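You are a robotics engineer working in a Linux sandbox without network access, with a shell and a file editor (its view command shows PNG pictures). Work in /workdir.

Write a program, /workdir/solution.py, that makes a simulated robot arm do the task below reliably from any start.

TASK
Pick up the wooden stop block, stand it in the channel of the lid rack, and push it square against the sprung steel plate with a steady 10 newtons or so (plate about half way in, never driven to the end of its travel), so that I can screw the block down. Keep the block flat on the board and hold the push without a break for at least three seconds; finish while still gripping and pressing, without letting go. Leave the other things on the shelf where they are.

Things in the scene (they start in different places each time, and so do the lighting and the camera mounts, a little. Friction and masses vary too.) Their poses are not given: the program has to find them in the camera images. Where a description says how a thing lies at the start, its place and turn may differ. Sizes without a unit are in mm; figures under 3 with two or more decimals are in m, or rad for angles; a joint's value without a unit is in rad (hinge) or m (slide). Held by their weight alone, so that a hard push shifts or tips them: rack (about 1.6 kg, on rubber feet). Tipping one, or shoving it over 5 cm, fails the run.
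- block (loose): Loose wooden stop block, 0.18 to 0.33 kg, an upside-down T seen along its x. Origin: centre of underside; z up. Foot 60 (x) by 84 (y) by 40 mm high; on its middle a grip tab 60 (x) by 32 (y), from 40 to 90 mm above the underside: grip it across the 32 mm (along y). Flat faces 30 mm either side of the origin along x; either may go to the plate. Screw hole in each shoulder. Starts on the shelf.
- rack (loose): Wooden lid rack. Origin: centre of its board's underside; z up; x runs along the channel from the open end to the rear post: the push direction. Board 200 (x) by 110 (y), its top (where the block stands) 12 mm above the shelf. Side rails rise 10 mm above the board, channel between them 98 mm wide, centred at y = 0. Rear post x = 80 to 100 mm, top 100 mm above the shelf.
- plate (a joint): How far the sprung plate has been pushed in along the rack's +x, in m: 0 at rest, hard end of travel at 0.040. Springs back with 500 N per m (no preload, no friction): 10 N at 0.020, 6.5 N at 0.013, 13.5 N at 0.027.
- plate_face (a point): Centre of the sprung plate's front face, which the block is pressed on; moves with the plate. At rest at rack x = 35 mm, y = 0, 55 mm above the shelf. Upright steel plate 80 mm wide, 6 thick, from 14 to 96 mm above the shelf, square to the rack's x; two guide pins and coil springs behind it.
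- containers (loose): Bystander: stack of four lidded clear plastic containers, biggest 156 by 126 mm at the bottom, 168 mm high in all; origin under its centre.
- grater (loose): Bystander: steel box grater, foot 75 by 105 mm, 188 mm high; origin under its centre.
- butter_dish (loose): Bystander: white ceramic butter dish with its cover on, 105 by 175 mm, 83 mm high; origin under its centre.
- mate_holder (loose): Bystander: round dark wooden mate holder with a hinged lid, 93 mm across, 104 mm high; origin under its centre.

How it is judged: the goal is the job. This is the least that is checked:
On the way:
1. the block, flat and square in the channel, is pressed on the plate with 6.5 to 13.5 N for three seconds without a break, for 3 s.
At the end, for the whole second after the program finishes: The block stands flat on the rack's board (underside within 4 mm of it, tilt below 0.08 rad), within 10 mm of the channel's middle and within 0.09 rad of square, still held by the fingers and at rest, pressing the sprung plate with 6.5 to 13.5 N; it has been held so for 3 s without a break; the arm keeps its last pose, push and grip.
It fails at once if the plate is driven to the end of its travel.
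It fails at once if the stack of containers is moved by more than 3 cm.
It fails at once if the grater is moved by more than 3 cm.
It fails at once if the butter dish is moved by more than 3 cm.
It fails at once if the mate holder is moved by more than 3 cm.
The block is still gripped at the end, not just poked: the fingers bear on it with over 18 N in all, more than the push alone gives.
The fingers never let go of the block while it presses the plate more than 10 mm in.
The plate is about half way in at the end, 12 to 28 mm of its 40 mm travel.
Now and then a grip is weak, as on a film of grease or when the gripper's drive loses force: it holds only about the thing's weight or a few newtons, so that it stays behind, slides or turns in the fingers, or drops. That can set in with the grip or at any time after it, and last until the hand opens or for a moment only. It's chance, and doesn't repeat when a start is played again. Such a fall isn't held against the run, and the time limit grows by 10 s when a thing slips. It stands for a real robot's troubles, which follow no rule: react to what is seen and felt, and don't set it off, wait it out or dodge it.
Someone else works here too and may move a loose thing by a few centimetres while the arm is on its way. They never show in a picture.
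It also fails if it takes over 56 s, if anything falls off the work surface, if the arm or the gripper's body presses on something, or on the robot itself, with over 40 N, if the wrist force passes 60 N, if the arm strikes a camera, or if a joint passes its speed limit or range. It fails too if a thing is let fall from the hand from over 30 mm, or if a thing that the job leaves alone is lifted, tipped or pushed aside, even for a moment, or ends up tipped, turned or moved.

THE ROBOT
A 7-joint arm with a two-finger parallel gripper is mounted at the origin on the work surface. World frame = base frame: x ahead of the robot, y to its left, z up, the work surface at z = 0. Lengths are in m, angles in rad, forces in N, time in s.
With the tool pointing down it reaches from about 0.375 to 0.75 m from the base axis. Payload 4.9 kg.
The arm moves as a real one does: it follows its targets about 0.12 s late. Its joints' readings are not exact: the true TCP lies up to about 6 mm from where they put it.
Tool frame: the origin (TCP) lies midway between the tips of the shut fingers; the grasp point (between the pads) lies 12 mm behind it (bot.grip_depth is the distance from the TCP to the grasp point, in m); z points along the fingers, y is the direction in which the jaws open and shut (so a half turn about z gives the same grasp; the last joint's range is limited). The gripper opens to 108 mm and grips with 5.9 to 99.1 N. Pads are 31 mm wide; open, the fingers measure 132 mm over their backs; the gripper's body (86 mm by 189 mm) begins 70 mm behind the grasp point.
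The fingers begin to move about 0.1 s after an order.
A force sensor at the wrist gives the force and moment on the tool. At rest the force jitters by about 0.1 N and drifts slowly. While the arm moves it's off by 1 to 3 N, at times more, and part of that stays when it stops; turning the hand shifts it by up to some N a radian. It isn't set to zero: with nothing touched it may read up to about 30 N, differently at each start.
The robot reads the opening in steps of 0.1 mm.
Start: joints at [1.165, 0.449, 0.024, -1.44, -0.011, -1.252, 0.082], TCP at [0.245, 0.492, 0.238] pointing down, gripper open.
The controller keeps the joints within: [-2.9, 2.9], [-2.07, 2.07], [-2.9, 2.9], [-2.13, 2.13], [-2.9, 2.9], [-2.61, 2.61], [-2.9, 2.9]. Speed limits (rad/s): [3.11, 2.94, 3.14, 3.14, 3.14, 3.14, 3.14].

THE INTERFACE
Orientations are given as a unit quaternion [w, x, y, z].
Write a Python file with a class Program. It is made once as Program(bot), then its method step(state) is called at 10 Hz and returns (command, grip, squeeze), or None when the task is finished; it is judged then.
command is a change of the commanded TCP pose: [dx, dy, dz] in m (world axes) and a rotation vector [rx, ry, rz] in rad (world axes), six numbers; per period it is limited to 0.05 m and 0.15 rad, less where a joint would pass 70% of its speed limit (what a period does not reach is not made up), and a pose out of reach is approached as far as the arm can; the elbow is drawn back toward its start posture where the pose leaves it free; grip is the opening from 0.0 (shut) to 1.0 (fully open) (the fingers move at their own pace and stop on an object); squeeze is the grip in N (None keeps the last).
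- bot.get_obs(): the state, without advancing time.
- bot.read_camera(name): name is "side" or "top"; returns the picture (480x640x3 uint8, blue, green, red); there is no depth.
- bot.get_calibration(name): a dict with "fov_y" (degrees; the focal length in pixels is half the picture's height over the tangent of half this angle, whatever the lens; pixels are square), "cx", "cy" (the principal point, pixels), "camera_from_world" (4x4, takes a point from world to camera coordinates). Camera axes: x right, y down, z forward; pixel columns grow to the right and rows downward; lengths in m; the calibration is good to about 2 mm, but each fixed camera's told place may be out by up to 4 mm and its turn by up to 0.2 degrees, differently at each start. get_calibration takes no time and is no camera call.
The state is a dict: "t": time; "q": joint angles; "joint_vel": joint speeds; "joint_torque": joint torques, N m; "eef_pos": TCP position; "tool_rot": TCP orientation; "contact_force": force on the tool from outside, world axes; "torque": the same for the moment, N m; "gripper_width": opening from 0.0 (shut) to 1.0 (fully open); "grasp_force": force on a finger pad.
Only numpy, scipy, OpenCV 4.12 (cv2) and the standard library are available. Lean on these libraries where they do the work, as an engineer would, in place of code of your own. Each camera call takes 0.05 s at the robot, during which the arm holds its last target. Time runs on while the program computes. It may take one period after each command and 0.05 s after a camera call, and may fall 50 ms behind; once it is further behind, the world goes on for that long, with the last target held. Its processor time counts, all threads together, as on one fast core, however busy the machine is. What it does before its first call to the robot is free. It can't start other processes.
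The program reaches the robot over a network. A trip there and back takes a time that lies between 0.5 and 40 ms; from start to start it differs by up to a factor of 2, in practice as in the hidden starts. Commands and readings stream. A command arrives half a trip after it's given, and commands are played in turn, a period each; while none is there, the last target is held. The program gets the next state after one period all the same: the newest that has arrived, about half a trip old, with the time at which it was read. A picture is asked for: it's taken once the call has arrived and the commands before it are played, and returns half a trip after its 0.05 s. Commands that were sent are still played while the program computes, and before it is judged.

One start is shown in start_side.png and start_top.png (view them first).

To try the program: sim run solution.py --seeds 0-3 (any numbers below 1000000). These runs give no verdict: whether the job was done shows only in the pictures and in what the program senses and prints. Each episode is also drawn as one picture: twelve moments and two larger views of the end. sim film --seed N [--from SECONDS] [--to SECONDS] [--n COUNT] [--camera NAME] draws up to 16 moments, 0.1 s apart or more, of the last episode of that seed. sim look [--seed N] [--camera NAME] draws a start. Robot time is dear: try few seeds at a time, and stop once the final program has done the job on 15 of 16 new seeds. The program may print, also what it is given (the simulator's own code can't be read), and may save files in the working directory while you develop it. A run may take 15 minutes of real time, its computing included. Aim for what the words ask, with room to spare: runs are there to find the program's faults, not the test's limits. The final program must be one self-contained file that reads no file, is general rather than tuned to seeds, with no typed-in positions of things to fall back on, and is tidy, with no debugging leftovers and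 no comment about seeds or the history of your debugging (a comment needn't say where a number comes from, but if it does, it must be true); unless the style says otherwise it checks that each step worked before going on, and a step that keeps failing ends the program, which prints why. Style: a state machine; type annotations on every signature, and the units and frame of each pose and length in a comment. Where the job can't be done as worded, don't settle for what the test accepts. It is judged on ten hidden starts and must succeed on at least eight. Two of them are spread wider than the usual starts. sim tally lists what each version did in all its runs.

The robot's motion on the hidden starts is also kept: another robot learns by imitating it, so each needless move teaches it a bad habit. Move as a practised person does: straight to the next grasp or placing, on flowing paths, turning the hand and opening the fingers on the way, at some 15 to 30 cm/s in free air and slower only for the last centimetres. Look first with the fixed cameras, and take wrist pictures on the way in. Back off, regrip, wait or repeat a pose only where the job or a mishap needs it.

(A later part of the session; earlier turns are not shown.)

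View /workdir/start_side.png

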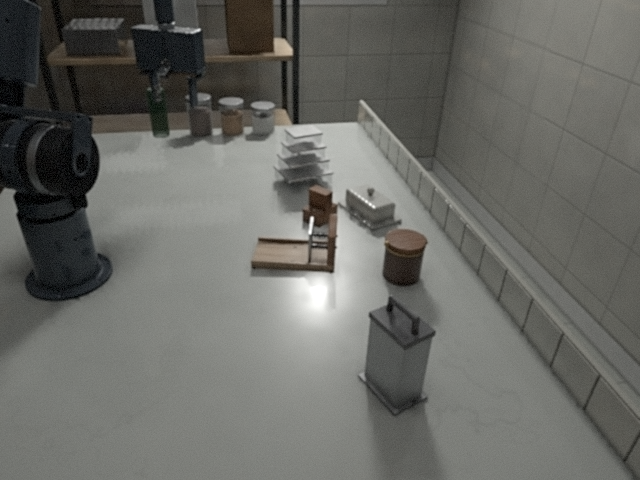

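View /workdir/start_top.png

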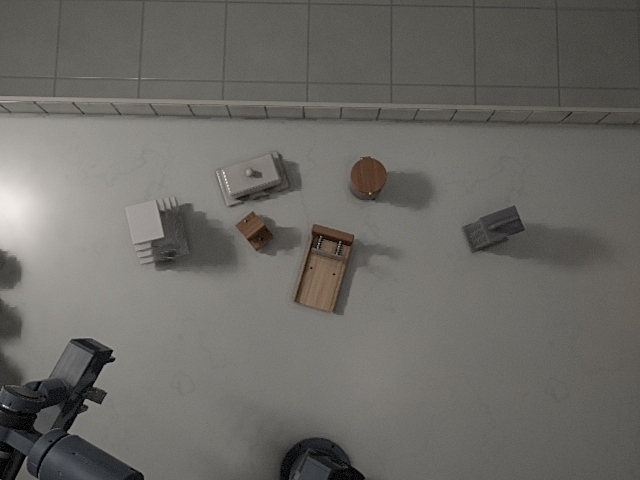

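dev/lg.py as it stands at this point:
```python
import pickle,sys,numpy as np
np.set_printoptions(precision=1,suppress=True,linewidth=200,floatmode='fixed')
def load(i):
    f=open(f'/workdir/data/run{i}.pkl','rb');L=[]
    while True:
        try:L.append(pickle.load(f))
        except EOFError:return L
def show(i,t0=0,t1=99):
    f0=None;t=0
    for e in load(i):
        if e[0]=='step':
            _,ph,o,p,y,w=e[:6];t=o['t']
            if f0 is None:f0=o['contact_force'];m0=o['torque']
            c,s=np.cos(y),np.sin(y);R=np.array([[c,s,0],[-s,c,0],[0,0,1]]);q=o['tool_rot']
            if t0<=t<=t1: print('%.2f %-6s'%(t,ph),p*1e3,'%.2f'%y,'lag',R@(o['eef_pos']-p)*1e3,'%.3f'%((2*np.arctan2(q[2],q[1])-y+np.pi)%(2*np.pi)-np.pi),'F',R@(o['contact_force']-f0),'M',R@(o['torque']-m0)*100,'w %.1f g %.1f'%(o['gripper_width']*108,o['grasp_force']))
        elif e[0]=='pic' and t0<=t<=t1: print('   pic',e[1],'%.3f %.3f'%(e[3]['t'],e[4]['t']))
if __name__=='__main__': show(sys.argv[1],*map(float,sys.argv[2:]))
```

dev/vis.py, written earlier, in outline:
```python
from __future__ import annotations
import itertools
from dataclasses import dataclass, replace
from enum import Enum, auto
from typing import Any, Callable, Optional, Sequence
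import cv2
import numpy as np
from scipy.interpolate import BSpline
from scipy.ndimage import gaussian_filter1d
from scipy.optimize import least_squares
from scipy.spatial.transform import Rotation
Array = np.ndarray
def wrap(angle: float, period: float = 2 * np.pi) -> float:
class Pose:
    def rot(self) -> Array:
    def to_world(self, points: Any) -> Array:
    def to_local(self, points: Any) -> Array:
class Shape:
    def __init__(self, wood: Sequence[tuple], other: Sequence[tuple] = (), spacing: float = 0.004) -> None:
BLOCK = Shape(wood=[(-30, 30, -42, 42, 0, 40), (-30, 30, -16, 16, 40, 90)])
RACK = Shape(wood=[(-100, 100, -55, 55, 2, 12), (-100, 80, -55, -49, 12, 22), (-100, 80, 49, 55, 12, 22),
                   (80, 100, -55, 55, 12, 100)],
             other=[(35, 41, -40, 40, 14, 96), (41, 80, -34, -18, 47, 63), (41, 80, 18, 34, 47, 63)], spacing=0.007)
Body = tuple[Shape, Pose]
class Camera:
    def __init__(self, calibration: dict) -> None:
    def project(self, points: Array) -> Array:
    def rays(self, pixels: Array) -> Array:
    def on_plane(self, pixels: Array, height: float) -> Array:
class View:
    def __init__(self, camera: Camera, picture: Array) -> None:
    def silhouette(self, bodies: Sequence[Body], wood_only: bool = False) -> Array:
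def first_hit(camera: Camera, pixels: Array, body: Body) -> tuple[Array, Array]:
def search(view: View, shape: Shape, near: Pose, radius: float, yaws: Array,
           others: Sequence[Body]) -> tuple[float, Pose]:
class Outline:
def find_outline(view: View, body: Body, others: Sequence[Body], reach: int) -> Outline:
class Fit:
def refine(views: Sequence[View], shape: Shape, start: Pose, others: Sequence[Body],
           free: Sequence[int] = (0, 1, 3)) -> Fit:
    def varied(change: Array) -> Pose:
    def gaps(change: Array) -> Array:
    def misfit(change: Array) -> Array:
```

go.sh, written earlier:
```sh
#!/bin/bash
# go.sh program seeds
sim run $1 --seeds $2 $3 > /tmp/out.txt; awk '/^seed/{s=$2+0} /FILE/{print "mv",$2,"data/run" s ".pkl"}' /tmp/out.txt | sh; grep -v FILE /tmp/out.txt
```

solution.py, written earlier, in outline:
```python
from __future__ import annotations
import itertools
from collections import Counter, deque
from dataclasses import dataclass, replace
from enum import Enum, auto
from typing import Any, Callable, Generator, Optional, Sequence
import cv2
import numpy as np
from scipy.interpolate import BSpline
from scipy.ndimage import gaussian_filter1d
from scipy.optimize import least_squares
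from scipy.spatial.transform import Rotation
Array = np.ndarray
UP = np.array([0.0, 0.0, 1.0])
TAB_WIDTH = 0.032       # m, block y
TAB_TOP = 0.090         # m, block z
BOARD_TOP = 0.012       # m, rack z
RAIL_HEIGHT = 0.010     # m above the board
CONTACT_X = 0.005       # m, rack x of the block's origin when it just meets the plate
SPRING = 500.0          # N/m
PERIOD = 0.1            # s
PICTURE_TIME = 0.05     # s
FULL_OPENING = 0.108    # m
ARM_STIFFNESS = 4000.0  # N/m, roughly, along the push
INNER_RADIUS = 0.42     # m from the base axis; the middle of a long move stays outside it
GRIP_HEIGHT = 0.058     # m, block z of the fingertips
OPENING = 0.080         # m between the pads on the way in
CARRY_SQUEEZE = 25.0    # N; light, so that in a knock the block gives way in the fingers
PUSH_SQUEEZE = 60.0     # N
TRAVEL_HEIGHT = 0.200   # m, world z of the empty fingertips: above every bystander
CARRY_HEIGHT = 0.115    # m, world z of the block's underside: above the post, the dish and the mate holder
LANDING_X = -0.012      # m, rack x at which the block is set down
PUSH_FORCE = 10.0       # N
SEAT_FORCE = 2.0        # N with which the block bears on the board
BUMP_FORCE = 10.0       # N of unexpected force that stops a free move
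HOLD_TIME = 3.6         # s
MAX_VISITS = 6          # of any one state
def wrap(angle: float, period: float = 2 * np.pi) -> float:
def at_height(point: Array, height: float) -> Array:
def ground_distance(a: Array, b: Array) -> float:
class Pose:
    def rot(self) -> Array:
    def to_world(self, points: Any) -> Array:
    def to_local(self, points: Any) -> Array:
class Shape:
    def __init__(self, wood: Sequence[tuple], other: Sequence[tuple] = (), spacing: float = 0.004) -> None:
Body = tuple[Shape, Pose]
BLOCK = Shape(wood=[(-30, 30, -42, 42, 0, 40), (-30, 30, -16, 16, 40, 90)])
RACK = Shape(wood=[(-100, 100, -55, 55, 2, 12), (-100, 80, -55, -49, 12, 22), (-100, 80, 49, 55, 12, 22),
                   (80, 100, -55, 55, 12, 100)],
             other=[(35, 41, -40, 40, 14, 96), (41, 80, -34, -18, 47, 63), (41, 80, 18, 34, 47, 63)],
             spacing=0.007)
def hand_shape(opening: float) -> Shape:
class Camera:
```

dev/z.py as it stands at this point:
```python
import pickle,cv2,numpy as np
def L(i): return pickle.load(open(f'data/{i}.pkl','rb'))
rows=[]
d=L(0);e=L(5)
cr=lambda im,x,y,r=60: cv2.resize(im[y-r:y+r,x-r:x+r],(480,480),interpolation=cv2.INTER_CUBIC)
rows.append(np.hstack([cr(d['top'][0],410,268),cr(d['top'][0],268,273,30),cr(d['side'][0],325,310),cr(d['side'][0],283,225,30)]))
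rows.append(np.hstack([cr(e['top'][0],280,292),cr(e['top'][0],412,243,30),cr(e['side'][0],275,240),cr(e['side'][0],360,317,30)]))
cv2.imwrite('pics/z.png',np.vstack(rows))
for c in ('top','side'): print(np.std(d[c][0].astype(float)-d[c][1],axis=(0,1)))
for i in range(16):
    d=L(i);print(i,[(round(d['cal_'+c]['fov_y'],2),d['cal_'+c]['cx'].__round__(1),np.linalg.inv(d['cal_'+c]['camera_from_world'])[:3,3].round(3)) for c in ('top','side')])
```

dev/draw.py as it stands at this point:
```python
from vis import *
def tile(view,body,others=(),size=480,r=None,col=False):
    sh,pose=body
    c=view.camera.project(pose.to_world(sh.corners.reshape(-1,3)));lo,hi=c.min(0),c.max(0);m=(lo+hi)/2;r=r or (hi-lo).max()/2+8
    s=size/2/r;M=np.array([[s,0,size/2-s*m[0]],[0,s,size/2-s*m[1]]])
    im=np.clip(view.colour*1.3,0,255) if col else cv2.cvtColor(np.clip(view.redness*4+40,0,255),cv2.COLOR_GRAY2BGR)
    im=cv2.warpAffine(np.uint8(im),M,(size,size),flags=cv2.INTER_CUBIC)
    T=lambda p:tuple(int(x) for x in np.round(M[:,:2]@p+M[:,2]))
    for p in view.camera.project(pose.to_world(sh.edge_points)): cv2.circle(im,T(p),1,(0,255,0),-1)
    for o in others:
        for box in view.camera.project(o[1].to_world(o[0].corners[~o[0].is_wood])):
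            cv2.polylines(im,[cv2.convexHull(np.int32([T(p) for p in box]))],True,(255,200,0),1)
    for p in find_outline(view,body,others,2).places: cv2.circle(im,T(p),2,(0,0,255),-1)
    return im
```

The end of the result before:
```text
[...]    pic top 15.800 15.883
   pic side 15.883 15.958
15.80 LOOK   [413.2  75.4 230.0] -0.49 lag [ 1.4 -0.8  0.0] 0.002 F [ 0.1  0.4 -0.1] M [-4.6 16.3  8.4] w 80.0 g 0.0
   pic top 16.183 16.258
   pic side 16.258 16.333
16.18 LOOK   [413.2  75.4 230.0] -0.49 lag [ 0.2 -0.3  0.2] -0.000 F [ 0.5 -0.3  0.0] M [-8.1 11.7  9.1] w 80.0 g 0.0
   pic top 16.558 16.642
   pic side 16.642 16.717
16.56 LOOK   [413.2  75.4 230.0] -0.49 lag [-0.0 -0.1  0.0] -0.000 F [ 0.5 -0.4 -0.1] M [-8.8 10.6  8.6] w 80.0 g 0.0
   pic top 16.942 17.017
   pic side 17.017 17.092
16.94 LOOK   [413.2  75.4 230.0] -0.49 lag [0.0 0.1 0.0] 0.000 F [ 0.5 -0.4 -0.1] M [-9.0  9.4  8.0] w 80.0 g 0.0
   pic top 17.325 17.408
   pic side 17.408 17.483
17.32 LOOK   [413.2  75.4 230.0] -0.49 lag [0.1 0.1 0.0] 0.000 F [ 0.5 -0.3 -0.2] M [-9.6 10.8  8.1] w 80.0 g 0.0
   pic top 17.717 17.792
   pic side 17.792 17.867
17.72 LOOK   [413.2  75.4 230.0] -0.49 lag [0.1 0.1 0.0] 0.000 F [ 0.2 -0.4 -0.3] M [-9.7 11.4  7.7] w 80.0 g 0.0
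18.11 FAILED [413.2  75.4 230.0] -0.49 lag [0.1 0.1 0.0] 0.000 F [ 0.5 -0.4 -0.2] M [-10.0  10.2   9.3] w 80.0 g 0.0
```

```bash
cd /workdir; for a in "1 9.0 11.4" "2 8.0 10.1" "2 11.6 13" "35 9.5 12.5"; do echo $a; python3 dev/lg.py $a | cut -c1-150; done; python3 dev/lg.py 35 15 16|cut -c1-150; python3 dev/lg.py 1 0 4.4 | cut -c1-80
```

```bash
cd /workdir; cat > dev/rk.py <<'E'
import sys;sys.path.insert(0,'dev');sys.path.insert(0,'.')
from solution import *
from lg import load
for i in sys.argv[1:]:
  L=load(i);cal=L[0][1];r0=None
  for e in L:
    if e[0]=='pic' and e[1]=='side' and e[6]['rack'] is not None:
        d=e[6];cam=Camera(cal['side']);cam.centre=d['centre'];v=View(cam,e[2]);H=Arm.pose_in(e[4],0);r=Pose(*d['rack']);r0=r0 or r
        b=Pose(H.pos+d['offset'],H.yaw);hb=(hand_shape(e[4]['gripper_width']*.108),replace(H,pos=H.pos+at_height(d['offset'],0)))
        f=track(v,RACK,r,[hb,(BLOCK,b)],.05,.3);print(i,'%.1f'%e[4]['t'],e[5],r0.to_local(f.pose.pos)*1e3,'%.3f %.0f %.2f'%(f.pose.yaw-r0.yaw,f.matched,f.share))
E
python3 dev/rk.py 35 0
```

```text
1 9.0 11.4
9.07 LOWER  [524.8 221.3  73.0] 0.44 lag [ 0.1 -0.0  3.5] -0.000 F [-0.1  0.1 -2.7] M [ 3.5  1.4 -2.8] w 32.1 g 25.0
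9.17 LOWER  [524.8 221.3  71.6] 0.44 lag [ 0.1 -0.0  3.5] -0.000 F [-0.3 -0.1 -2.5] M [ 2.8  1.6 -2.3] w 32.1 g 25.0
9.27 LOWER  [524.8 221.3  70.7] 0.44 lag [ 0.1 -0.0  3.0] -0.000 F [ 0.0  0.3 -2.7] M [ 2.5  2.4 -0.8] w 32.1 g 25.0
9.37 LOWER  [524.8 221.3  70.3] 0.44 lag [ 0.1 -0.0  2.0] -0.000 F [-0.2 -0.0 -2.5] M [ 2.3  1.3 -0.8] w 32.1 g 25.0
9.47 LOWER  [524.8 221.3  69.9] 0.44 lag [ 0.0 -0.0  1.3] -0.000 F [-0.1  0.2 -2.8] M [ 1.5  2.0 -1.9] w 32.1 g 25.0
9.57 PUSH   [524.8 221.3  70.8] 0.44 lag [ 0.0  0.0 -0.1] -0.000 F [-1.2  1.3  4.6] M [10.6 27.3 -4.6] w 32.1 g 25.0
9.67 PUSH   [525.7 221.8  70.9] 0.44 lag [-0.9 -0.0 -0.3] -0.000 F [-1.9  1.4  6.3] M [ 4.7 47.6 -7.5] w 32.0 g 60.0
9.77 PUSH   [527.5 222.6  71.1] 0.44 lag [-2.8 -0.0 -0.5] -0.000 F [-2.1  1.5  7.6] M [ 5.9 52.0 -9.0] w 32.0 g 60.0
9.87 PUSH   [530.2 223.9  71.1] 0.44 lag [-5.7 -0.1 -0.3] 0.000 F [-0.8 -0.1 -1.0] M [-4.6 16.3 -3.8] w 32.0 g 60.0
9.97 PUSH   [532.9 225.2  71.0] 0.44 lag [-7.0 -0.0 -0.2] 0.000 F [-0.6  0.1 -3.2] M [ 1.8  4.5 -0.5] w 32.0 g 60.0
10.07 PUSH   [535.7 226.5  71.0] 0.44 lag [-7.3  0.0 -0.1] 0.000 F [ 0.2 -0.0 -2.7] M [ 2.6  3.4 -1.0] w 32.0 g 60.0
10.17 PUSH   [538.4 227.7  71.0] 0.44 lag [-7.3 -0.0 -0.1] 0.000 F [-0.2  0.2 -2.1] M [ 2.5  0.1 -2.1] w 32.0 g 60.0
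10.27 PUSH   [541.1 229.0  70.9] 0.44 lag [-7.3 -0.0 -0.1] -0.000 F [-0.0 -0.4 -2.3] M [ 2.7  1.8 -2.2] w 32.0 g 60.0
10.37 PUSH   [543.8 230.3  70.9] 0.44 lag [-7.4 -0.0 -0.1] -0.000 F [-0.2 -0.2 -2.5] M [ 2.8  2.4 -2.4] w 32.0 g 60.0
10.47 PUSH   [546.5 231.6  70.8] 0.44 lag [-7.3 -0.0  0.0] -0.000 F [-0.1 -0.0 -2.6] M [ 1.7  2.1 -1.9] w 32.0 g 60.0
10.57 PUSH   [549.2 232.8  70.8] 0.44 lag [-7.6  0.0  0.0] 0.000 F [-1.4  0.3 -3.0] M [ 7.0 32.1  3.3] w 32.0 g 60.0
10.67 PUSH   [551.9 234.1  70.8] 0.44 lag [-8.0 -0.0 -0.0] 0.000 F [-3.0  0.3 -2.1] M [ 7.6 64.3  6.9] w 32.0 g 60.0
10.77 PUSH   [554.7 235.4  70.8] 0.44 lag [-8.2 -0.0 -0.1] 0.000 F [-4.7  0.8 -0.9] M [ 12.2 103.8  13.6] w 32.0 g 60.0
10.87 PUSH   [556.7 236.4  70.8] 0.44 lag [-7.6  0.0 -0.1] 0.000 F [-6.3  1.1  0.3] M [ 15.2 142.5  17.4] w 32.0 g 60.0
10.97 PUSH   [558.0 237.0  70.8] 0.44 lag [-6.5 -0.0 -0.2] 0.000 F [-7.4  0.9  2.3] M [ 10.9 172.1  20.0] w 32.0 g 60.0
11.07 PUSH   [559.8 237.8  70.8] 0.44 lag [-5.6 -0.2 -0.2] -0.000 F [-6.1  0.2 -0.7] M [ -6.9 117.3  10.9] w 32.0 g 60.0
11.17 EASE_OFF [557.1 236.6  70.8] 0.44 lag [-0.4 -0.2 -0.2] -0.000 F [-5.8 -0.2 -1.1] M [ -7.6 115.0   0.6] w 32.0 g 60.0
11.27 EASE_OFF [554.4 235.3  70.9] 0.44 lag [ 3.9 -0.2 -0.3] -0.001 F [-6.0 -0.1  0.2] M [ -7.4 120.0   0.2] w 32.0 g 60.0
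11.37 EASE_OFF [551.7 234.0  71.0] 0.44 lag [ 7.0 -0.2 -0.5] -0.000 F [-3.8  0.0  4.8] M [-17.7  69.5   6.1] w 32.0 g 60.0
2 8.0 10.1
8.00 LOWER  [ 579.8 -158.3   71.5] -0.41 lag [ 0.1 -0.0  3.6] -0.000 F [ 0.1 -0.3 -2.6] M [ 10.7 -16.8   5.2] w 32.5 g 24.5
8.10 LOWER  [ 579.8 -158.3   70.6] -0.41 lag [ 0.1 -0.0  3.1] -0.000 F [ 0.2 -0.2 -2.2] M [ 10.8 -16.5   4.1] w 32.5 g 24.5
8.20 LOWER  [ 579.8 -158.3   70.1] -0.41 lag [0.1 0.0 2.2] -0.000 F [ 0.0 -0.3 -2.8] M [  9.8 -17.9   3.7] w 32.5 g 24.5
8.30 LOWER  [ 579.8 -158.3   69.7] -0.41 lag [ 0.0 -0.0  1.4] -0.000 F [-0.3 -0.1 -2.9] M [  9.9 -16.8   4.3] w 32.5 g 24.5
8.40 LOWER  [ 579.8 -158.3   69.3] -0.41 lag [0.0 0.0 1.0] -0.000 F [ 0.1 -0.1 -3.0] M [  9.5 -17.5   5.1] w 32.5 g 24.5
8.50 PUSH   [ 579.8 -158.3   70.0] -0.41 lag [ 0.1  0.1 -0.1] -0.000 F [-0.7  1.5  5.4] M [32.8 -1.0  4.7] w 32.5 g 24.5
8.60 PUSH   [ 580.7 -158.7   70.1] -0.41 lag [-0.7  0.1 -0.4] 0.000 F [-2.0  1.2  9.0] M [16.8 20.8  3.7] w 32.2 g 59.1
8.70 PUSH   [ 582.6 -159.5   70.3] -0.41 lag [-2.7  0.0 -0.4] 0.000 F [-1.2  0.5  4.5] M [8.7 7.0 2.6] w 32.2 g 59.1
8.80 PUSH   [ 585.3 -160.7   70.4] -0.41 lag [-5.5  0.0 -0.6] 0.000 F [-2.2  1.1  7.8] M [19.6 27.4  3.1] w 32.2 g 59.1
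8.90 PUSH   [ 588.1 -161.9   70.4] -0.41 lag [-7.3 -0.0 -0.3] 0.000 F [-0.1  0.1 -3.0] M [  8.7 -15.4   5.8] w 32.2 g 59.0
9.00 PUSH   [ 590.8 -163.1   70.3] -0.41 lag [-7.7  0.0  0.0] -0.000 F [-0.7 -0.3 -2.9] M [  9.7 -16.1   4.5] w 32.2 g 59.0
9.10 PUSH   [ 593.6 -164.3   70.3] -0.41 lag [-7.5 -0.0  0.1] -0.000 F [-0.2 -0.3 -2.9] M [  9.6 -17.1   5.3] w 32.2 g 59.0
9.20 PUSH   [ 596.3 -165.4   70.2] -0.41 lag [-7.6 -0.0 -0.0] -0.000 F [-0.0  0.0 -3.7] M [ 11.5 -16.8   3.7] w 32.2 g 59.0
9.30 PUSH   [ 599.1 -166.6   70.2] -0.41 lag [-7.7 -0.0 -0.1] -0.000 F [-0.3 -0.4 -3.2] M [ 8.6 -8.9  7.2] w 32.2 g 59.0
9.40 PUSH   [ 601.8 -167.8   70.2] -0.41 lag [-8.0 -0.0 -0.1] 0.000 F [-1.9  0.0 -2.4] M [12.5 23.2 11.7] w 32.2 g 59.0
9.50 PUSH   [ 604.6 -169.0   70.1] -0.41 lag [-8.3 -0.0 -0.1] 0.000 F [-3.0 -0.6 -2.7] M [14.1 55.4 17.2] w 32.2 g 59.0
9.60 PUSH   [ 607.4 -170.2   70.1] -0.41 lag [-8.5  0.0 -0.1] 0.000 F [-4.1 -0.6 -2.3] M [14.9 89.4 21.9] w 32.2 g 59.0
9.70 PUSH   [ 610.1 -171.4   70.1] -0.41 lag [-8.6  0.0 -0.2] 0.000 F [-5.3 -0.2 -1.2] M [ 19.6 123.6  27.4] w 32.1 g 58.9
9.80 PUSH   [ 612.0 -172.2   70.1] -0.41 lag [-7.9 -0.1 -0.2] 0.000 F [-6.3 -0.8 -1.3] M [  3.4 134.7  26.4] w 32.1 g 59.0
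9.90 EASE_OFF [ 609.3 -171.0   70.0] -0.41 lag [-1.6 -0.2 -0.2] -0.000 F [-4.7 -0.8 -3.0] M [-3.9 86.7 17.3] w 32.2 g 59.0
10.00 EASE_OFF [ 606.5 -169.8   70.0] -0.41 lag [ 4.2 -0.2 -0.3] -0.000 F [-5.1 -0.4 -0.6] M [-1.7 89.8 10.2] w 32.2 g 59.0
10.10 EASE_OFF [ 603.8 -168.6   70.1] -0.41 lag [ 7.4 -0.2 -0.4] 0.000 F [-3.1 -0.1  2.3] M [-1.5 48.0 25.6] w 32.2 g 59.0
2 11.6 13
11.60 GRASP  [ 602.0 -168.6   70.0] -0.43 lag [0.3 0.0 0.3] -0.001 F [-0.2 -0.3 -0.0] M [ 10.8 -16.3   4.8] w 38.3 g 0.0
   pic side 11.700 11.792
11.70 PUSH   [ 602.0 -168.6   70.1] -0.43 lag [0.4 0.3 0.1] -0.000 F [-1.0  0.8  4.2] M [16.2 -0.1  3.4] w 32.1 g 25.0
11.89 PUSH   [ 602.9 -169.0   70.3] -0.43 lag [-0.6  0.3 -0.1] -0.000 F [-1.7  1.1  7.8] M [19.0 17.9  3.9] w 32.0 g 59.9
11.99 PUSH   [ 604.7 -169.8   70.4] -0.43 lag [-2.6  0.3 -0.3] -0.000 F [-1.6  1.0  7.2] M [19.3 15.2  4.5] w 32.0 g 59.9
12.09 PUSH   [ 607.5 -171.0   70.5] -0.43 lag [-5.6  0.2 -0.3] 0.000 F [-1.2  0.8  3.1] M [19.8  4.0  3.2] w 32.0 g 59.9
12.19 PUSH   [ 610.2 -172.3   70.5] -0.43 lag [-7.7  0.2 -0.2] -0.000 F [-1.3  0.7 -1.4] M [30.9 14.3  6.8] w 32.0 g 59.9
12.29 PUSH   [ 612.9 -173.5   70.5] -0.43 lag [-8.3  0.2 -0.2] 0.000 F [-2.5  0.8 -1.0] M [38.5 38.5  9.3] w 32.0 g 59.9
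12.39 PUSH   [ 615.7 -174.8   70.5] -0.43 lag [-8.4  0.2 -0.3] -0.000 F [-4.6  1.5  1.0] M [47.8 77.2 11.3] w 32.0 g 59.9
12.49 PUSH   [ 618.4 -176.0   70.6] -0.43 lag [-8.6  0.2 -0.3] 0.000 F [-5.6  1.2  1.3] M [ 52.4 107.8  11.2] w 32.0 g 59.9
12.59 PUSH   [ 619.9 -176.7   70.6] -0.43 lag [-7.6  0.2 -0.4] 0.000 F [-7.6  1.3  2.1] M [ 55.7 137.2  10.8] w 32.0 g 59.9
12.69 PUSH   [ 621.5 -177.4   70.7] -0.43 lag [-6.7  0.0 -0.5] 0.000 F [-6.9  0.1  1.9] M [ 26.5 120.9  11.9] w 32.0 g 59.9
12.79 EASE_OFF [ 618.8 -176.2   70.7] -0.43 lag [-0.9 -0.3 -0.6] -0.000 F [-6.4  0.7  1.4] M [ 23.6 106.5   9.8] w 32.0 g 59.9
12.89 EASE_OFF [ 616.1 -174.9   70.8] -0.43 lag [ 3.7 -0.4 -0.6] -0.000 F [-6.8  0.4  1.5] M [ 16.4 107.2  10.2] w 32.0 g 59.9
12.99 EASE_OFF [ 613.3 -173.7   70.9] -0.43 lag [ 6.8 -0.4 -0.8] -0.000 F [-4.0  0.8  5.5] M [27.3 44.6 24.5] w 32.0 g 59.9
35 9.5 12.5
9.51 LOWER  [437.6  24.2  71.8] 0.44 lag [-0.4  0.1  3.2] -0.000 F [-0.4 -0.1 -2.2] M [ 1.0 -0.2 -5.1] w 32.2 g 24.7
9.61 LOWER  [437.6  24.2  70.9] 0.44 lag [-0.2  0.1  2.8] 0.000 F [-0.3 -0.0 -1.9] M [ 0.0 -1.7 -4.3] w 32.2 g 24.7
9.71 LOWER  [437.6  24.2  70.4] 0.44 lag [-0.1  0.0  1.9] 0.000 F [-0.0  0.2 -2.1] M [ 1.4 -0.8 -5.5] w 32.2 g 24.7
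9.81 LOWER  [437.6  24.2  70.0] 0.44 lag [-0.1  0.0  1.2] 0.000 F [ 0.1 -0.2 -0.6] M [ 0.8 -5.0 -6.7] w 32.2 g 24.7
9.91 PUSH   [437.6  24.2  71.1] 0.44 lag [ 0.1 -0.2 -0.1] -0.000 F [-1.2 -0.2  7.5] M [30.5 16.1 -3.3] w 32.2 g 24.7
10.01 PUSH   [438.5  24.7  71.3] 0.44 lag [-0.8 -0.2 -0.4] -0.000 F [-2.4  0.9 11.3] M [78.7 56.2 -2.9] w 32.0 g 59.5
10.11 PUSH   [440.3  25.5  71.4] 0.44 lag [-2.9 -0.1 -0.2] -0.000 F [-1.7  0.5  2.0] M [31.7 44.8 -1.6] w 32.0 g 59.5
10.21 PUSH   [443.0  26.8  71.3] 0.44 lag [-5.0 -0.1  0.0] -0.000 F [-0.7  0.1 -0.8] M [ 6.5 14.5 -3.5] w 32.0 g 59.5
10.31 PUSH   [445.7  28.0  71.3] 0.44 lag [-6.3 -0.1  0.1] -0.000 F [-0.9 -0.2 -1.5] M [ 3.6  6.2 -5.9] w 32.0 g 59.5
10.41 PUSH   [448.4  29.3  71.3] 0.44 lag [-6.8 -0.0  0.1] 0.000 F [-0.6  0.2 -1.4] M [ 5.5 11.1 -6.4] w 32.0 g 59.5
10.51 PUSH   [451.2  30.6  71.3] 0.44 lag [-7.0 -0.0  0.0] 0.000 F [-0.7  0.3 -0.6] M [ 8.0 16.3 -3.8] w 32.0 g 59.5
10.61 PUSH   [453.9  31.8  71.2] 0.44 lag [-7.0  0.0  0.0] 0.000 F [-0.8  0.1 -0.6] M [ 8.7 18.3 -3.6] w 32.0 g 59.5
10.71 PUSH   [456.6  33.1  71.2] 0.44 lag [-7.1  0.0  0.0] 0.000 F [-1.1  0.3 -0.6] M [ 9.4 16.5 -4.2] w 32.0 g 59.5
10.81 PUSH   [459.3  34.4  71.2] 0.44 lag [-7.0 -0.0  0.0] 0.000 F [-1.3  0.0 -0.6] M [ 7.0 14.2 -3.5] w 32.0 g 59.5
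10.91 PUSH   [462.1  35.6  71.2] 0.44 lag [-7.1  0.0  0.1] 0.000 F [-1.1  0.1 -1.3] M [ 5.2 20.3 -3.4] w 32.0 g 59.5
11.01 PUSH   [464.8  36.9  71.2] 0.44 lag [-7.5  0.0 -0.0] 0.000 F [-1.9 -0.2 -1.2] M [ 2.6 49.8 -0.1] w 32.0 g 59.5
11.11 PUSH   [467.5  38.1  71.1] 0.44 lag [-7.8  0.0 -0.1] 0.000 F [-3.3  0.3 -0.5] M [ 2.7 82.9  4.3] w 32.0 g 59.5
11.21 PUSH   [470.2  39.4  71.1] 0.44 lag [-8.1  0.1 -0.1] 0.000 F [-4.7  0.2  0.5] M [  9.5 116.0   6.5] w 32.0 g 59.5
11.31 PUSH   [471.9  40.2  71.2] 0.44 lag [-7.1  0.1 -0.1] 0.000 F [-6.0  0.2  1.3] M [ 14.5 147.2   9.3] w 32.0 g 59.5
11.41 PUSH   [472.6  40.5  71.2] 0.44 lag [-5.5  0.1 -0.2] -0.000 F [-7.9  0.4  3.3] M [ 21.6 176.9   9.3] w 32.0 g 59.5
11.51 PUSH   [472.9  40.7  71.3] 0.44 lag [-4.0  0.1 -0.3] -0.000 F [-9.3  0.1  4.5] M [ 30.6 196.1  10.6] w 32.0 g 59.5
11.61 HOLD   [472.9  40.7  71.3] 0.44 lag [-2.9  0.1 -0.4] -0.000 F [-10.0   0.5   3.7] M [ 27.9 204.8  11.3] w 32.0 g 59.5
11.71 HOLD   [472.9  40.7  71.3] 0.44 lag [-2.2  0.1 -0.3] -0.001 F [-7.6 -0.3 -0.4] M [  6.9 158.5   2.7] w 32.0 g 59.5
11.81 HOLD   [472.9  40.7  71.3] 0.44 lag [-1.8  0.1 -0.3] -0.001 F [-7.1 -0.1 -0.4] M [ 10.0 152.5  -3.1] w 32.0 g 59.5
11.91 HOLD   [472.9  40.7  71.3] 0.44 lag [-1.7  0.1 -0.3] -0.001 F [-7.3  0.0 -0.2] M [ 13.6 159.5  -3.8] w 32.0 g 59.5
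12.01 HOLD   [472.9  40.7  71.3] 0.44 lag [-1.7  0.1 -0.3] -0.001 F [-7.4 -0.0 -0.3] M [ 13.8 162.2  -4.0] w 32.0 g 59.5
12.11 HOLD   [472.9  40.7  71.3] 0.44 lag [-1.7  0.1 -0.3] -0.001 F [-7.4  0.0 -0.1] M [ 14.4 162.4  -2.7] w 32.0 g 59.5
12.21 HOLD   [472.9  40.7  71.3] 0.44 lag [-1.7  0.1 -0.3] -0.001 F [-7.3 -0.0 -0.2] M [ 14.6 162.7  -4.1] w 32.0 g 59.5
12.31 HOLD   [472.9  40.7  71.3] 0.44 lag [-1.7  0.1 -0.3] -0.001 F [-7.4  0.1 -0.1] M [ 14.3 162.2  -3.0] w 32.0 g 59.5
12.41 HOLD   [472.9  40.7  71.3] 0.44 lag [-1.7  0.1 -0.3] -0.001 F [-7.4  0.1 -0.1] M [ 14.4 163.0  -3.1] w 32.0 g 59.5
15.01 HOLD   [472.9  40.7  71.3] 0.44 lag [-1.7  0.1 -0.3] -0.001 F [-7.5 -0.1 -0.0] M [ 13.6 165.1  -4.5] w 32.0 g 59.5
15.11 HOLD   [472.9  40.7  71.3] 0.44 lag [-1.7  0.1 -0.3] -0.001 F [-7.5  0.1  0.2] M [ 12.5 165.0  -5.1] w 32.0 g 59.5
15.21 HOLD   [472.9  40.7  71.3] 0.44 lag [-1.7  0.1 -0.3] -0.001 F [-7.5  0.1  0.1] M [ 11.6 165.3  -3.6] w 32.0 g 59.5
15.31 HOLD   [472.9  40.7  71.3] 0.44 lag [-1.7  0.1 -0.3] -0.001 F [-7.6  0.0  0.1] M [ 11.8 164.4  -4.1] w 32.0 g 59.5
   pic side 15.408 15.492
15.41 DONE   [472.9  40.7  71.3] 0.44 lag [-1.7  0.1 -0.3] -0.001 F [-7.6  0.1  0.2] M [ 13.4 164.8  -4.9] w 32.0 g 59.5
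   pic top 0.000 0.067
   pic side 0.067 0.142
0.00 REACH  [247.4 488.7 238.2] 1.11 lag [2.2 3.8 0.2] 0.001 F [0.0 0.0 0.0] M [
0.42 REACH  [254.1 478.3 237.5] 1.11 lag [ 8.6 14.4  1.0] 0.003 F [ 0.1  0.3 -0.
0.53 REACH  [265.1 461.1 236.4] 1.10 lag [18.0 30.4  2.1] 0.011 F [1.2 1.4 0.6] 
0.62 REACH  [279.8 438.3 234.9] 1.09 lag [26.4 46.5  2.7] 0.019 F [ 1.2  1.8 -0.
0.72 REACH  [294.9 414.8 233.3] 1.08 lag [31.1 56.1  3.3] 0.027 F [ 0.5  1.2 -1.
0.82 REACH  [310.0 391.3 231.7] 1.06 lag [32.3 59.6  4.0] 0.031 F [ 0.1  0.8 -0.
0.93 REACH  [325.2 367.8 230.0] 1.05 lag [31.7 60.3  4.6] 0.035 F [-0.2  1.1 -1.
1.02 REACH  [340.3 344.3 228.3] 1.03 lag [30.7 60.7  4.9] 0.038 F [-0.4  0.5  0.
1.12 REACH  [355.4 320.8 226.5] 1.01 lag [29.6 61.2  5.1] 0.041 F [-0.3  0.7 -0.
1.23 REACH  [370.5 297.3 224.7] 1.00 lag [28.3 61.8  5.2] 0.043 F [-0.2  1.0  0.
1.32 REACH  [385.7 273.8 222.8] 0.98 lag [27.1 62.4  5.4] 0.045 F [ 0.6 -0.1  0.
1.43 REACH  [400.8 250.3 220.9] 0.96 lag [25.8 63.0  5.5] 0.047 F [ 2.1 -1.1 -0.
1.52 REACH  [415.9 226.8 218.8] 0.94 lag [24.4 63.5  5.7] 0.048 F [0.3 0.1 0.2] 
1.62 REACH  [431.0 203.3 216.7] 0.91 lag [23.1 64.1  6.6] 0.049 F [ 0.5  1.4 -0.
1.73 REACH  [446.1 179.9 214.5] 0.89 lag [21.4 64.6  6.7] 0.050 F [-0.8  1.0 -0.
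1.82 REACH  [461.2 156.4 212.2] 0.87 lag [19.6 65.3  6.6] 0.050 F [1.2 0.4 1.6] 
1.93 REACH  [476.3 133.0 209.8] 0.85 lag [18.2 65.7  6.9] 0.050 F [ 0.7 -0.6  0.
2.02 REACH  [491.4 109.5 207.2] 0.83 lag [16.8 66.1  7.2] 0.050 F [-0.3  0.5 -0.
2.12 REACH  [506.5  86.1 204.5] 0.81 lag [15.7 66.3  7.6] 0.049 F [0.8 1.8 0.2] 
2.23 REACH  [521.6  62.7 201.6] 0.79 lag [14.5 66.6  8.0] 0.048 F [ 2.3 -0.6 -0.
2.33 REACH  [536.6  39.3 198.5] 0.77 lag [13.0 66.6  8.5] 0.046 F [0.6 0.0 0.7] 
2.42 REACH  [551.7  15.9 195.2] 0.75 lag [11.4 66.4  9.2] 0.043 F [-0.7 -0.2  0.
2.52 REACH  [566.7  -7.5 191.5] 0.74 lag [10.2 66.6  9.9] 0.041 F [0.4 1.5 1.4] 
2.62 REACH  [581.7 -30.7 187.4] 0.72 lag [ 9.1 66.7 10.9] 0.038 F [0.6 0.5 1.3] 
2.73 REACH  [596.6 -54.0 182.6] 0.71 lag [ 8.2 66.9 12.1] 0.034 F [-0.7 -1.2  1.
2.83 REACH  [611.4 -77.0 176.9] 0.70 lag [ 7.5 66.8 13.9] 0.030 F [-0.4  0.1  0.
2.92 REACH  [625.2 -98.3 169.9] 0.69 lag [ 6.5 64.6 16.5] 0.025 F [-0.7  0.5  0.
3.02 REACH  [ 634.7 -113.1  162.1] 0.68 lag [ 5.0 54.8 19.1] 0.018 F [-0.4 -0.8 
3.12 REACH  [ 638.7 -119.3  154.1] 0.68 lag [ 2.7 36.0 20.6] 0.009 F [-0.4 -1.2 
3.23 REACH  [ 638.8 -119.5  143.9] 0.68 lag [-0.1 15.2 22.8] 0.002 F [ 0.9 -1.5 
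3.33 REACH  [ 638.8 -119.5  127.9] 0.68 lag [-2.1  3.6 30.0] -0.002 F [-0.4 -0.5
   pic side 3.425 3.508
3.42 REACH  [ 637.7 -119.3  113.8] 0.67 lag [-0.2 -0.8 35.0] 0.001 F [ 0.9 -0.7 
3.61 REACH  [ 637.3 -119.3  101.8] 0.67 lag [ 1.4  0.3 27.5] 0.007 F [ 0.0  0.5 
3.71 REACH  [ 637.3 -119.3   91.5] 0.67 lag [ 1.7 -0.6 29.2] 0.006 F [ 0.2 -0.1 
3.81 REACH  [ 637.3 -119.3   82.8] 0.67 lag [ 0.7  0.1 25.4] 0.003 F [-0.1 -0.1 
3.91 REACH  [ 637.3 -119.3   75.4] 0.67 lag [ 0.2  0.4 21.0] 0.001 F [-0.8  0.8 
4.01 REACH  [ 637.3 -119.3   69.1] 0.67 lag [ 0.0  0.2 17.7] 0.000 F [-0.1  0.8 
4.11 REACH  [ 637.3 -119.3   63.7] 0.67 lag [-0.0  0.1 15.1] 0.000 F [ 0.4 -0.0 
4.21 REACH  [ 637.3 -119.3   59.1] 0.67 lag [ 0.0 -0.0 13.0] -0.000 F [ 0.0 -0.4
4.31 REACH  [ 637.3 -119.3   58.0] 0.67 lag [ 0.0 -0.1  8.4] -0.000 F [ 0.4 -0.4
```

```text
35 3.8 REACH [ 1.3 -1.9  0.0] -0.013 156 1.00
35 5.4 GRASP [ 0.5 -2.4  0.0] -0.024 180 0.97
35 7.2 CARRY [-1.1 -1.7  0.0] -0.016 210 0.93
35 15.5 HOLD [ 0.8 -1.9  0.0] -0.021 177 0.92
0 2.5 REACH [0.9 0.0 0.0] -0.010 231 0.78
0 4.1 GRASP [0.4 0.2 0.0] -0.010 236 0.80
0 6.2 CARRY [0.4 0.0 0.0] -0.011 239 0.80
0 9.1 FIND [-0.3 -1.2  0.0] -0.008 213 0.82
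0 10.1 GRASP [-0.4 -1.2  0.0] -0.010 218 0.83
0 12.9 FIND [ 5.2 -0.3  0.0] -0.018 205 0.77
0 16.0 LOOK [ 5.4 -0.2  0.0] -0.021 200 0.67
0 16.3 LOOK [ 5.2 -0.4  0.0] -0.021 201 0.68
0 16.7 LOOK [ 5.1 -0.4  0.0] -0.019 205 0.69
0 17.1 LOOK [ 5.2 -0.2  0.0] -0.019 200 0.67
0 17.5 LOOK [ 5.3 -0.1  0.0] -0.020 198 0.67
0 17.9 LOOK [ 5.2 -0.2  0.0] -0.021 198 0.67
```

```bash
cd /workdir; cat > dev/fr.py <<'E'
import sys;sys.path.insert(0,'/workdir');sys.path.insert(0,'/workdir/dev')
import numpy as np, solution, w
from solution import State
def push(self):
    arm=self.arm;arm.squeeze=90;R=self.rack.rot;x0=0.
    def mv(adv,N):
        f=(arm.force-self.free_force)@R
        arm.shift(R@[adv,np.clip(4e-5*f[1],-3e-4,3e-4),np.clip(2.5e-5*(f[2]-N),-5e-4,5e-4)]);return f
    for N in (28,14,1):
        for _ in range(6): mv(0,N);yield
        rec=[];peak=-9;n=0
        while self.depth_by_place()<0.027+x0 and n<4:
            f=mv(.0012,N);rec.append((self.depth_by_place()*1e3,-f[0],f[2]));yield
            if rec[-1][0]>x0*1e3+3:
                peak=max(peak,-f[0]-.3*f[2]);n+=(-f[0]-.3*f[2]<peak-.5) or n>0
        print('N',N,' '.join('%.0f:%.1f/%.0f'%r for r in rec[3::2]))
        while self.depth_by_place()>x0-0.008: mv(-.003,3);yield
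        for _ in range(2): mv(0,3);yield
        v,h=self.picture('side');old=self.rack;self.track_rack(v,[self.hand_body(h),(solution.BLOCK,self.held_block(h))]);print('  rack moved',(old.to_local(self.rack.pos)*1e3).round(1))
    return State.DONE
solution.Program.push=push
Program=w.Program
E
dev/go.sh dev/fr.py 1-4 | grep -v '  >'
```

```text
seed 1: ran (29.42 s, 0.17 s of it while the program computed)
  peaks (forces smoothed over 0.04 s; joint_speed as a share of its limit): {'wrist_N': 31.25, 'joint_speed': 0.21}
  printed:
    N 28 -15:5.7/28 -13:5.9/28 -10:5.6/28 -8:6.0/27 -5:5.6/27 -3:5.7/27 -1:6.0/27 2:7.0/28 4:7.8/29 6:8.8/29 8:10.1/30 10:11.1/30 12:12.0/29 14:13.0/29 16:13.5/29 18:14.7/30 20:15.5/29 23:12.9/24 25:14.5/27
      rack moved [7.2 0.4 0. ]
    N 14 -18:3.8/17 -16:3.6/15 -14:3.6/13 -11:3.3/14 -9:3.2/14 -6:3.1/14 -4:3.3/14 -2:3.1/14 1:3.6/14 3:4.6/14 5:5.7/15 7:6.9/15 9:7.7/15 11:9.0/16 13:10.0/16 15:10.7/16 17:11.7/16 20:9.0/12 23:9.7/14
      rack moved [ 7.8 -0.1  0. ]
    N 1 -19:1.9/7 -16:1.3/5 -14:1.0/2 -12:-0.0/-0 -9:0.2/-0 -7:0.0/0 -4:-0.3/-1 -2:-0.3/-0 0:-0.1/-0 3:0.6/0 5:1.9/1 7:3.4/1 10:4.4/2 12:5.4/2 14:6.8/2 16:5.1/1 19:6.1/1
      rack moved [8.5 0.2 0. ]
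seed 2: ran (27.02 s, 0.17 s of it while the program computed)
  peaks (forces smoothed over 0.04 s; joint_speed as a share of its limit): {'wrist_N': 31.26, 'joint_speed': 0.18}; upsets: ['block was moved 19 mm at 1.6 s']
  printed:
    N 28 -15:4.6/20 -12:5.3/22 -10:6.2/25 -8:6.7/27 -5:6.6/27 -3:7.5/28 -1:8.5/29 1:9.5/30 3:10.7/30 5:11.8/30 7:12.6/30 9:13.7/30 11:14.3/30 13:15.5/30 16:16.0/30 19:13.9/27 21:13.7/27
      rack moved [7.8 0.2 0. ]
    N 14 -19:3.7/16 -16:3.2/16 -14:3.3/15 -12:3.5/14 -9:3.0/14 -7:3.1/14 -4:3.0/14 -2:4.4/14 -0:5.4/15 2:5.9/16 4:7.5/16 6:8.3/16 8:9.0/16 10:10.0/16 12:11.2/16 15:8.3/13 17:9.6/13
      rack moved [8.  0.3 0. ]
    N 1 -22:1.5/5 -19:1.7/5 -17:0.9/3 -14:0.6/1 -12:-0.1/0 -9:-0.0/0 -7:0.1/-0 -5:0.2/-0 -2:0.8/0 -0:1.8/0 2:3.1/1 4:4.2/1 7:5.5/2 9:6.5/2 12:5.3/1 14:5.5/1
      rack moved [10.4  0.2  0. ]
seed 3: ran (30.2 s, 0.26 s of it while the program computed)
  peaks (forces smoothed over 0.04 s; joint_speed as a share of its limit): {'wrist_N': 31.68, 'joint_speed': 0.2}; upsets: ['block was moved 25 mm at 2.7 s']
  printed:
    N 28 -15:6.0/29 -12:6.1/29 -10:5.9/28 -8:5.5/28 -5:5.8/28 -3:5.8/28 -0:5.5/27 2:6.7/28 4:7.7/29 6:9.0/29 8:10.2/29 10:10.5/29 12:11.8/30 14:12.8/29 17:14.0/29 19:14.4/29 21:15.6/29 23:14.4/26 26:14.5/27
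      rack moved [6.3 0.8 0. ]
    N 14 -19:3.1/17 -16:3.9/15 -14:3.9/15 -12:2.9/14 -9:2.9/14 -7:3.5/13 -4:3.1/14 -2:3.3/14 0:3.2/14 3:4.4/14 5:5.1/15 7:6.5/16 9:7.6/15 11:8.9/15 13:9.7/16 15:11.0/16 17:11.4/16 20:9.6/13 22:9.7/14
      rack moved [7.3 0.2 0. ]
    N 1 -20:1.6/7 -18:1.5/6 -15:0.8/3 -13:-0.1/1 -10:0.2/-0 -8:0.0/-0 -5:-0.1/-0 -3:-0.2/-0 -1:0.0/-0 2:0.5/0 4:1.6/-0 6:2.7/0 9:3.6/1 11:5.1/2 13:6.4/2 16:5.0/1 18:5.9/1
      rack moved [9.6 0.  0. ]
seed 4: ran (27.42 s, 0.17 s of it while the program computed)
  peaks (forces smoothed over 0.04 s; joint_speed as a share of its limit): {'wrist_N': 31.7, 'joint_speed': 0.2}
  printed:
    N 28 -15:4.1/20 -13:5.4/24 -10:6.2/26 -8:6.8/26 -5:6.9/27 -3:6.9/27 -1:7.5/28 1:8.9/29 4:9.8/29 6:10.8/29 8:11.7/29 10:12.5/29 12:13.6/29 14:14.7/29 16:15.7/29 18:16.7/29 21:14.1/27 24:14.2/27
      rack moved [ 7.5 -0.3  0. ]
    N 14 -19:3.1/15 -17:3.5/15 -14:3.1/14 -12:3.4/14 -9:3.4/14 -7:2.9/14 -5:3.0/14 -2:3.3/14 0:4.3/14 2:5.2/15 4:6.2/15 6:6.8/15 8:8.1/15 11:8.9/16 13:9.8/15 15:11.3/16 17:9.2/13 20:9.6/13
      rack moved [7.7 0.4 0. ]
    N 1 -19:1.2/5 -17:1.4/5 -14:0.9/3 -12:-0.1/0 -9:0.0/-0 -7:0.2/0 -4:0.4/-0 -2:-0.0/0 0:1.1/1 2:2.2/1 5:3.5/1 7:4.4/2 9:5.9/2 11:7.0/2 14:4.9/0 16:6.1/1
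      rack moved [ 7.6 -0.8  0. ]
seed 1 drawn, picture: /workdir/pics/film_59_1.png
seed 2 drawn, picture: /workdir/pics/film_59_2.png
seed 3 drawn, picture: /workdir/pics/film_59_3.png
seed 4 drawn, picture: /workdir/pics/film_59_4.png
4 run
```

```bash
cd /workdir; sed -i 's/^from vis import \*/from solution import */' dev/draw.py; cat > dev/ov.py <<'E'
import sys;sys.path.insert(0,'dev');sys.path.insert(0,'.')
from solution import *
from lg import load
from draw import tile
T=[]
for i in sys.argv[1:]:
  L=load(i);cal=L[0][1]
  for e in L:
    if e[0]=='pic' and e[1]=='side' and e[5]=='CARRY':
        d=e[6];cam=Camera(cal['side']);cam.centre=d['centre'];v=View(cam,e[2]);v.colour=e[2]*1.;r=Pose(*d['rack'])
        a,b=Arm.pose_in(e[3],0),Arm.pose_in(e[4],0);u=1-.05/(e[4]['t']-e[3]['t']);H=Pose(a.pos+u*(b.pos-a.pos),a.yaw+u*(b.yaw-a.yaw))
        h=Pose(H.pos+d['offset'],H.yaw);hb=(hand_shape(.032),replace(H,pos=H.pos+at_height(d['offset'],0)))
        rf=track(v,RACK,r,[hb,(BLOCK,h)],.05,.3);r=rf.pose
        print(i,'v',(b.pos-a.pos)/(e[4]['t']-e[3]['t'])*1e3,'held in rack',r.to_local(h.pos)*1e3,'yaw %.3f'%(H.yaw-r.yaw),int(rf.matched),round(rf.share,2))
        for fr in ('x y','x y pitch','x y yaw','x y yaw pitch'):
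            f=refine([v],BLOCK,h,[hb,(RACK,r)],fr);print('   ',fr,(f.pose.pos-h.pos)@r.rot*1e3,'%.3f %.3f %.0f %.2f'%(f.pose.yaw-h.yaw,f.pose.pitch,f.matched,f.share))
            if fr=='x y pitch': T+=[tile(v,(BLOCK,f.pose),[hb],480,40,True),tile(v,(RACK,r),[hb,(BLOCK,f.pose)],480,None,True)]
cv2.imwrite('pics/z.png',np.vstack([np.hstack(T[k:k+4]) for k in range(0,len(T)-3,4)]))
E
python3 dev/ov.py 1 2 3 4
```

View /workdir/pics/z.png

```text
1 v [-75.7 230.3  -3.3] held in rack [-18.9 -59.4 115.9] yaw 0.006 190 1.0
    x y [5.0 4.3 0.0] 0.000 0.000 72 0.78
    x y pitch [1.4 3.1 0.0] 0.000 0.033 77 0.91
    x y yaw [6.0 4.4 0.0] 0.054 0.000 80 0.78
    x y yaw pitch [7.0 4.1 0.0] 0.061 -0.011 82 0.75
2 v [  47.5 -219.2   -8.6] held in rack [-41.2  38.3 114.5] yaw 0.016 342 1.0
    x y [-5.5  7.7  0.0] 0.000 0.000 118 0.99
    x y pitch [-5.6  7.7  0.0] 0.000 0.003 120 1.00
    x y yaw [-5.4  6.9  0.0] -0.021 0.000 120 1.00
    x y yaw pitch [-5.4  6.9  0.0] -0.020 0.001 120 1.00
3 v [ -6.7 235.2  -6.1] held in rack [-14.2 -54.0 116.0] yaw 0.003 200 0.95
    x y [ 0.3 -0.5  0.0] 0.000 0.000 84 0.74
    x y pitch [ 0.4 -0.4  0.0] 0.000 0.000 87 0.77
    x y yaw [ 0.5 -0.3  0.0] -0.007 0.000 85 0.75
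    x y yaw pitch [ 0.7 -0.1  0.0] -0.011 -0.006 87 0.77
4 v [  47.7 -238.4   -4.6] held in rack [-50.0  52.4 115.3] yaw 0.039 309 0.99
    x y [-1.8  0.1  0.0] 0.000 0.000 127 0.96
    x y pitch [-2.0  0.2  0.0] 0.000 0.004 129 0.96
    x y yaw [-2.1  0.7  0.0] 0.020 0.000 129 0.99
    x y yaw pitch [-2.5  1.0  0.0] 0.027 0.010 131 0.99
```

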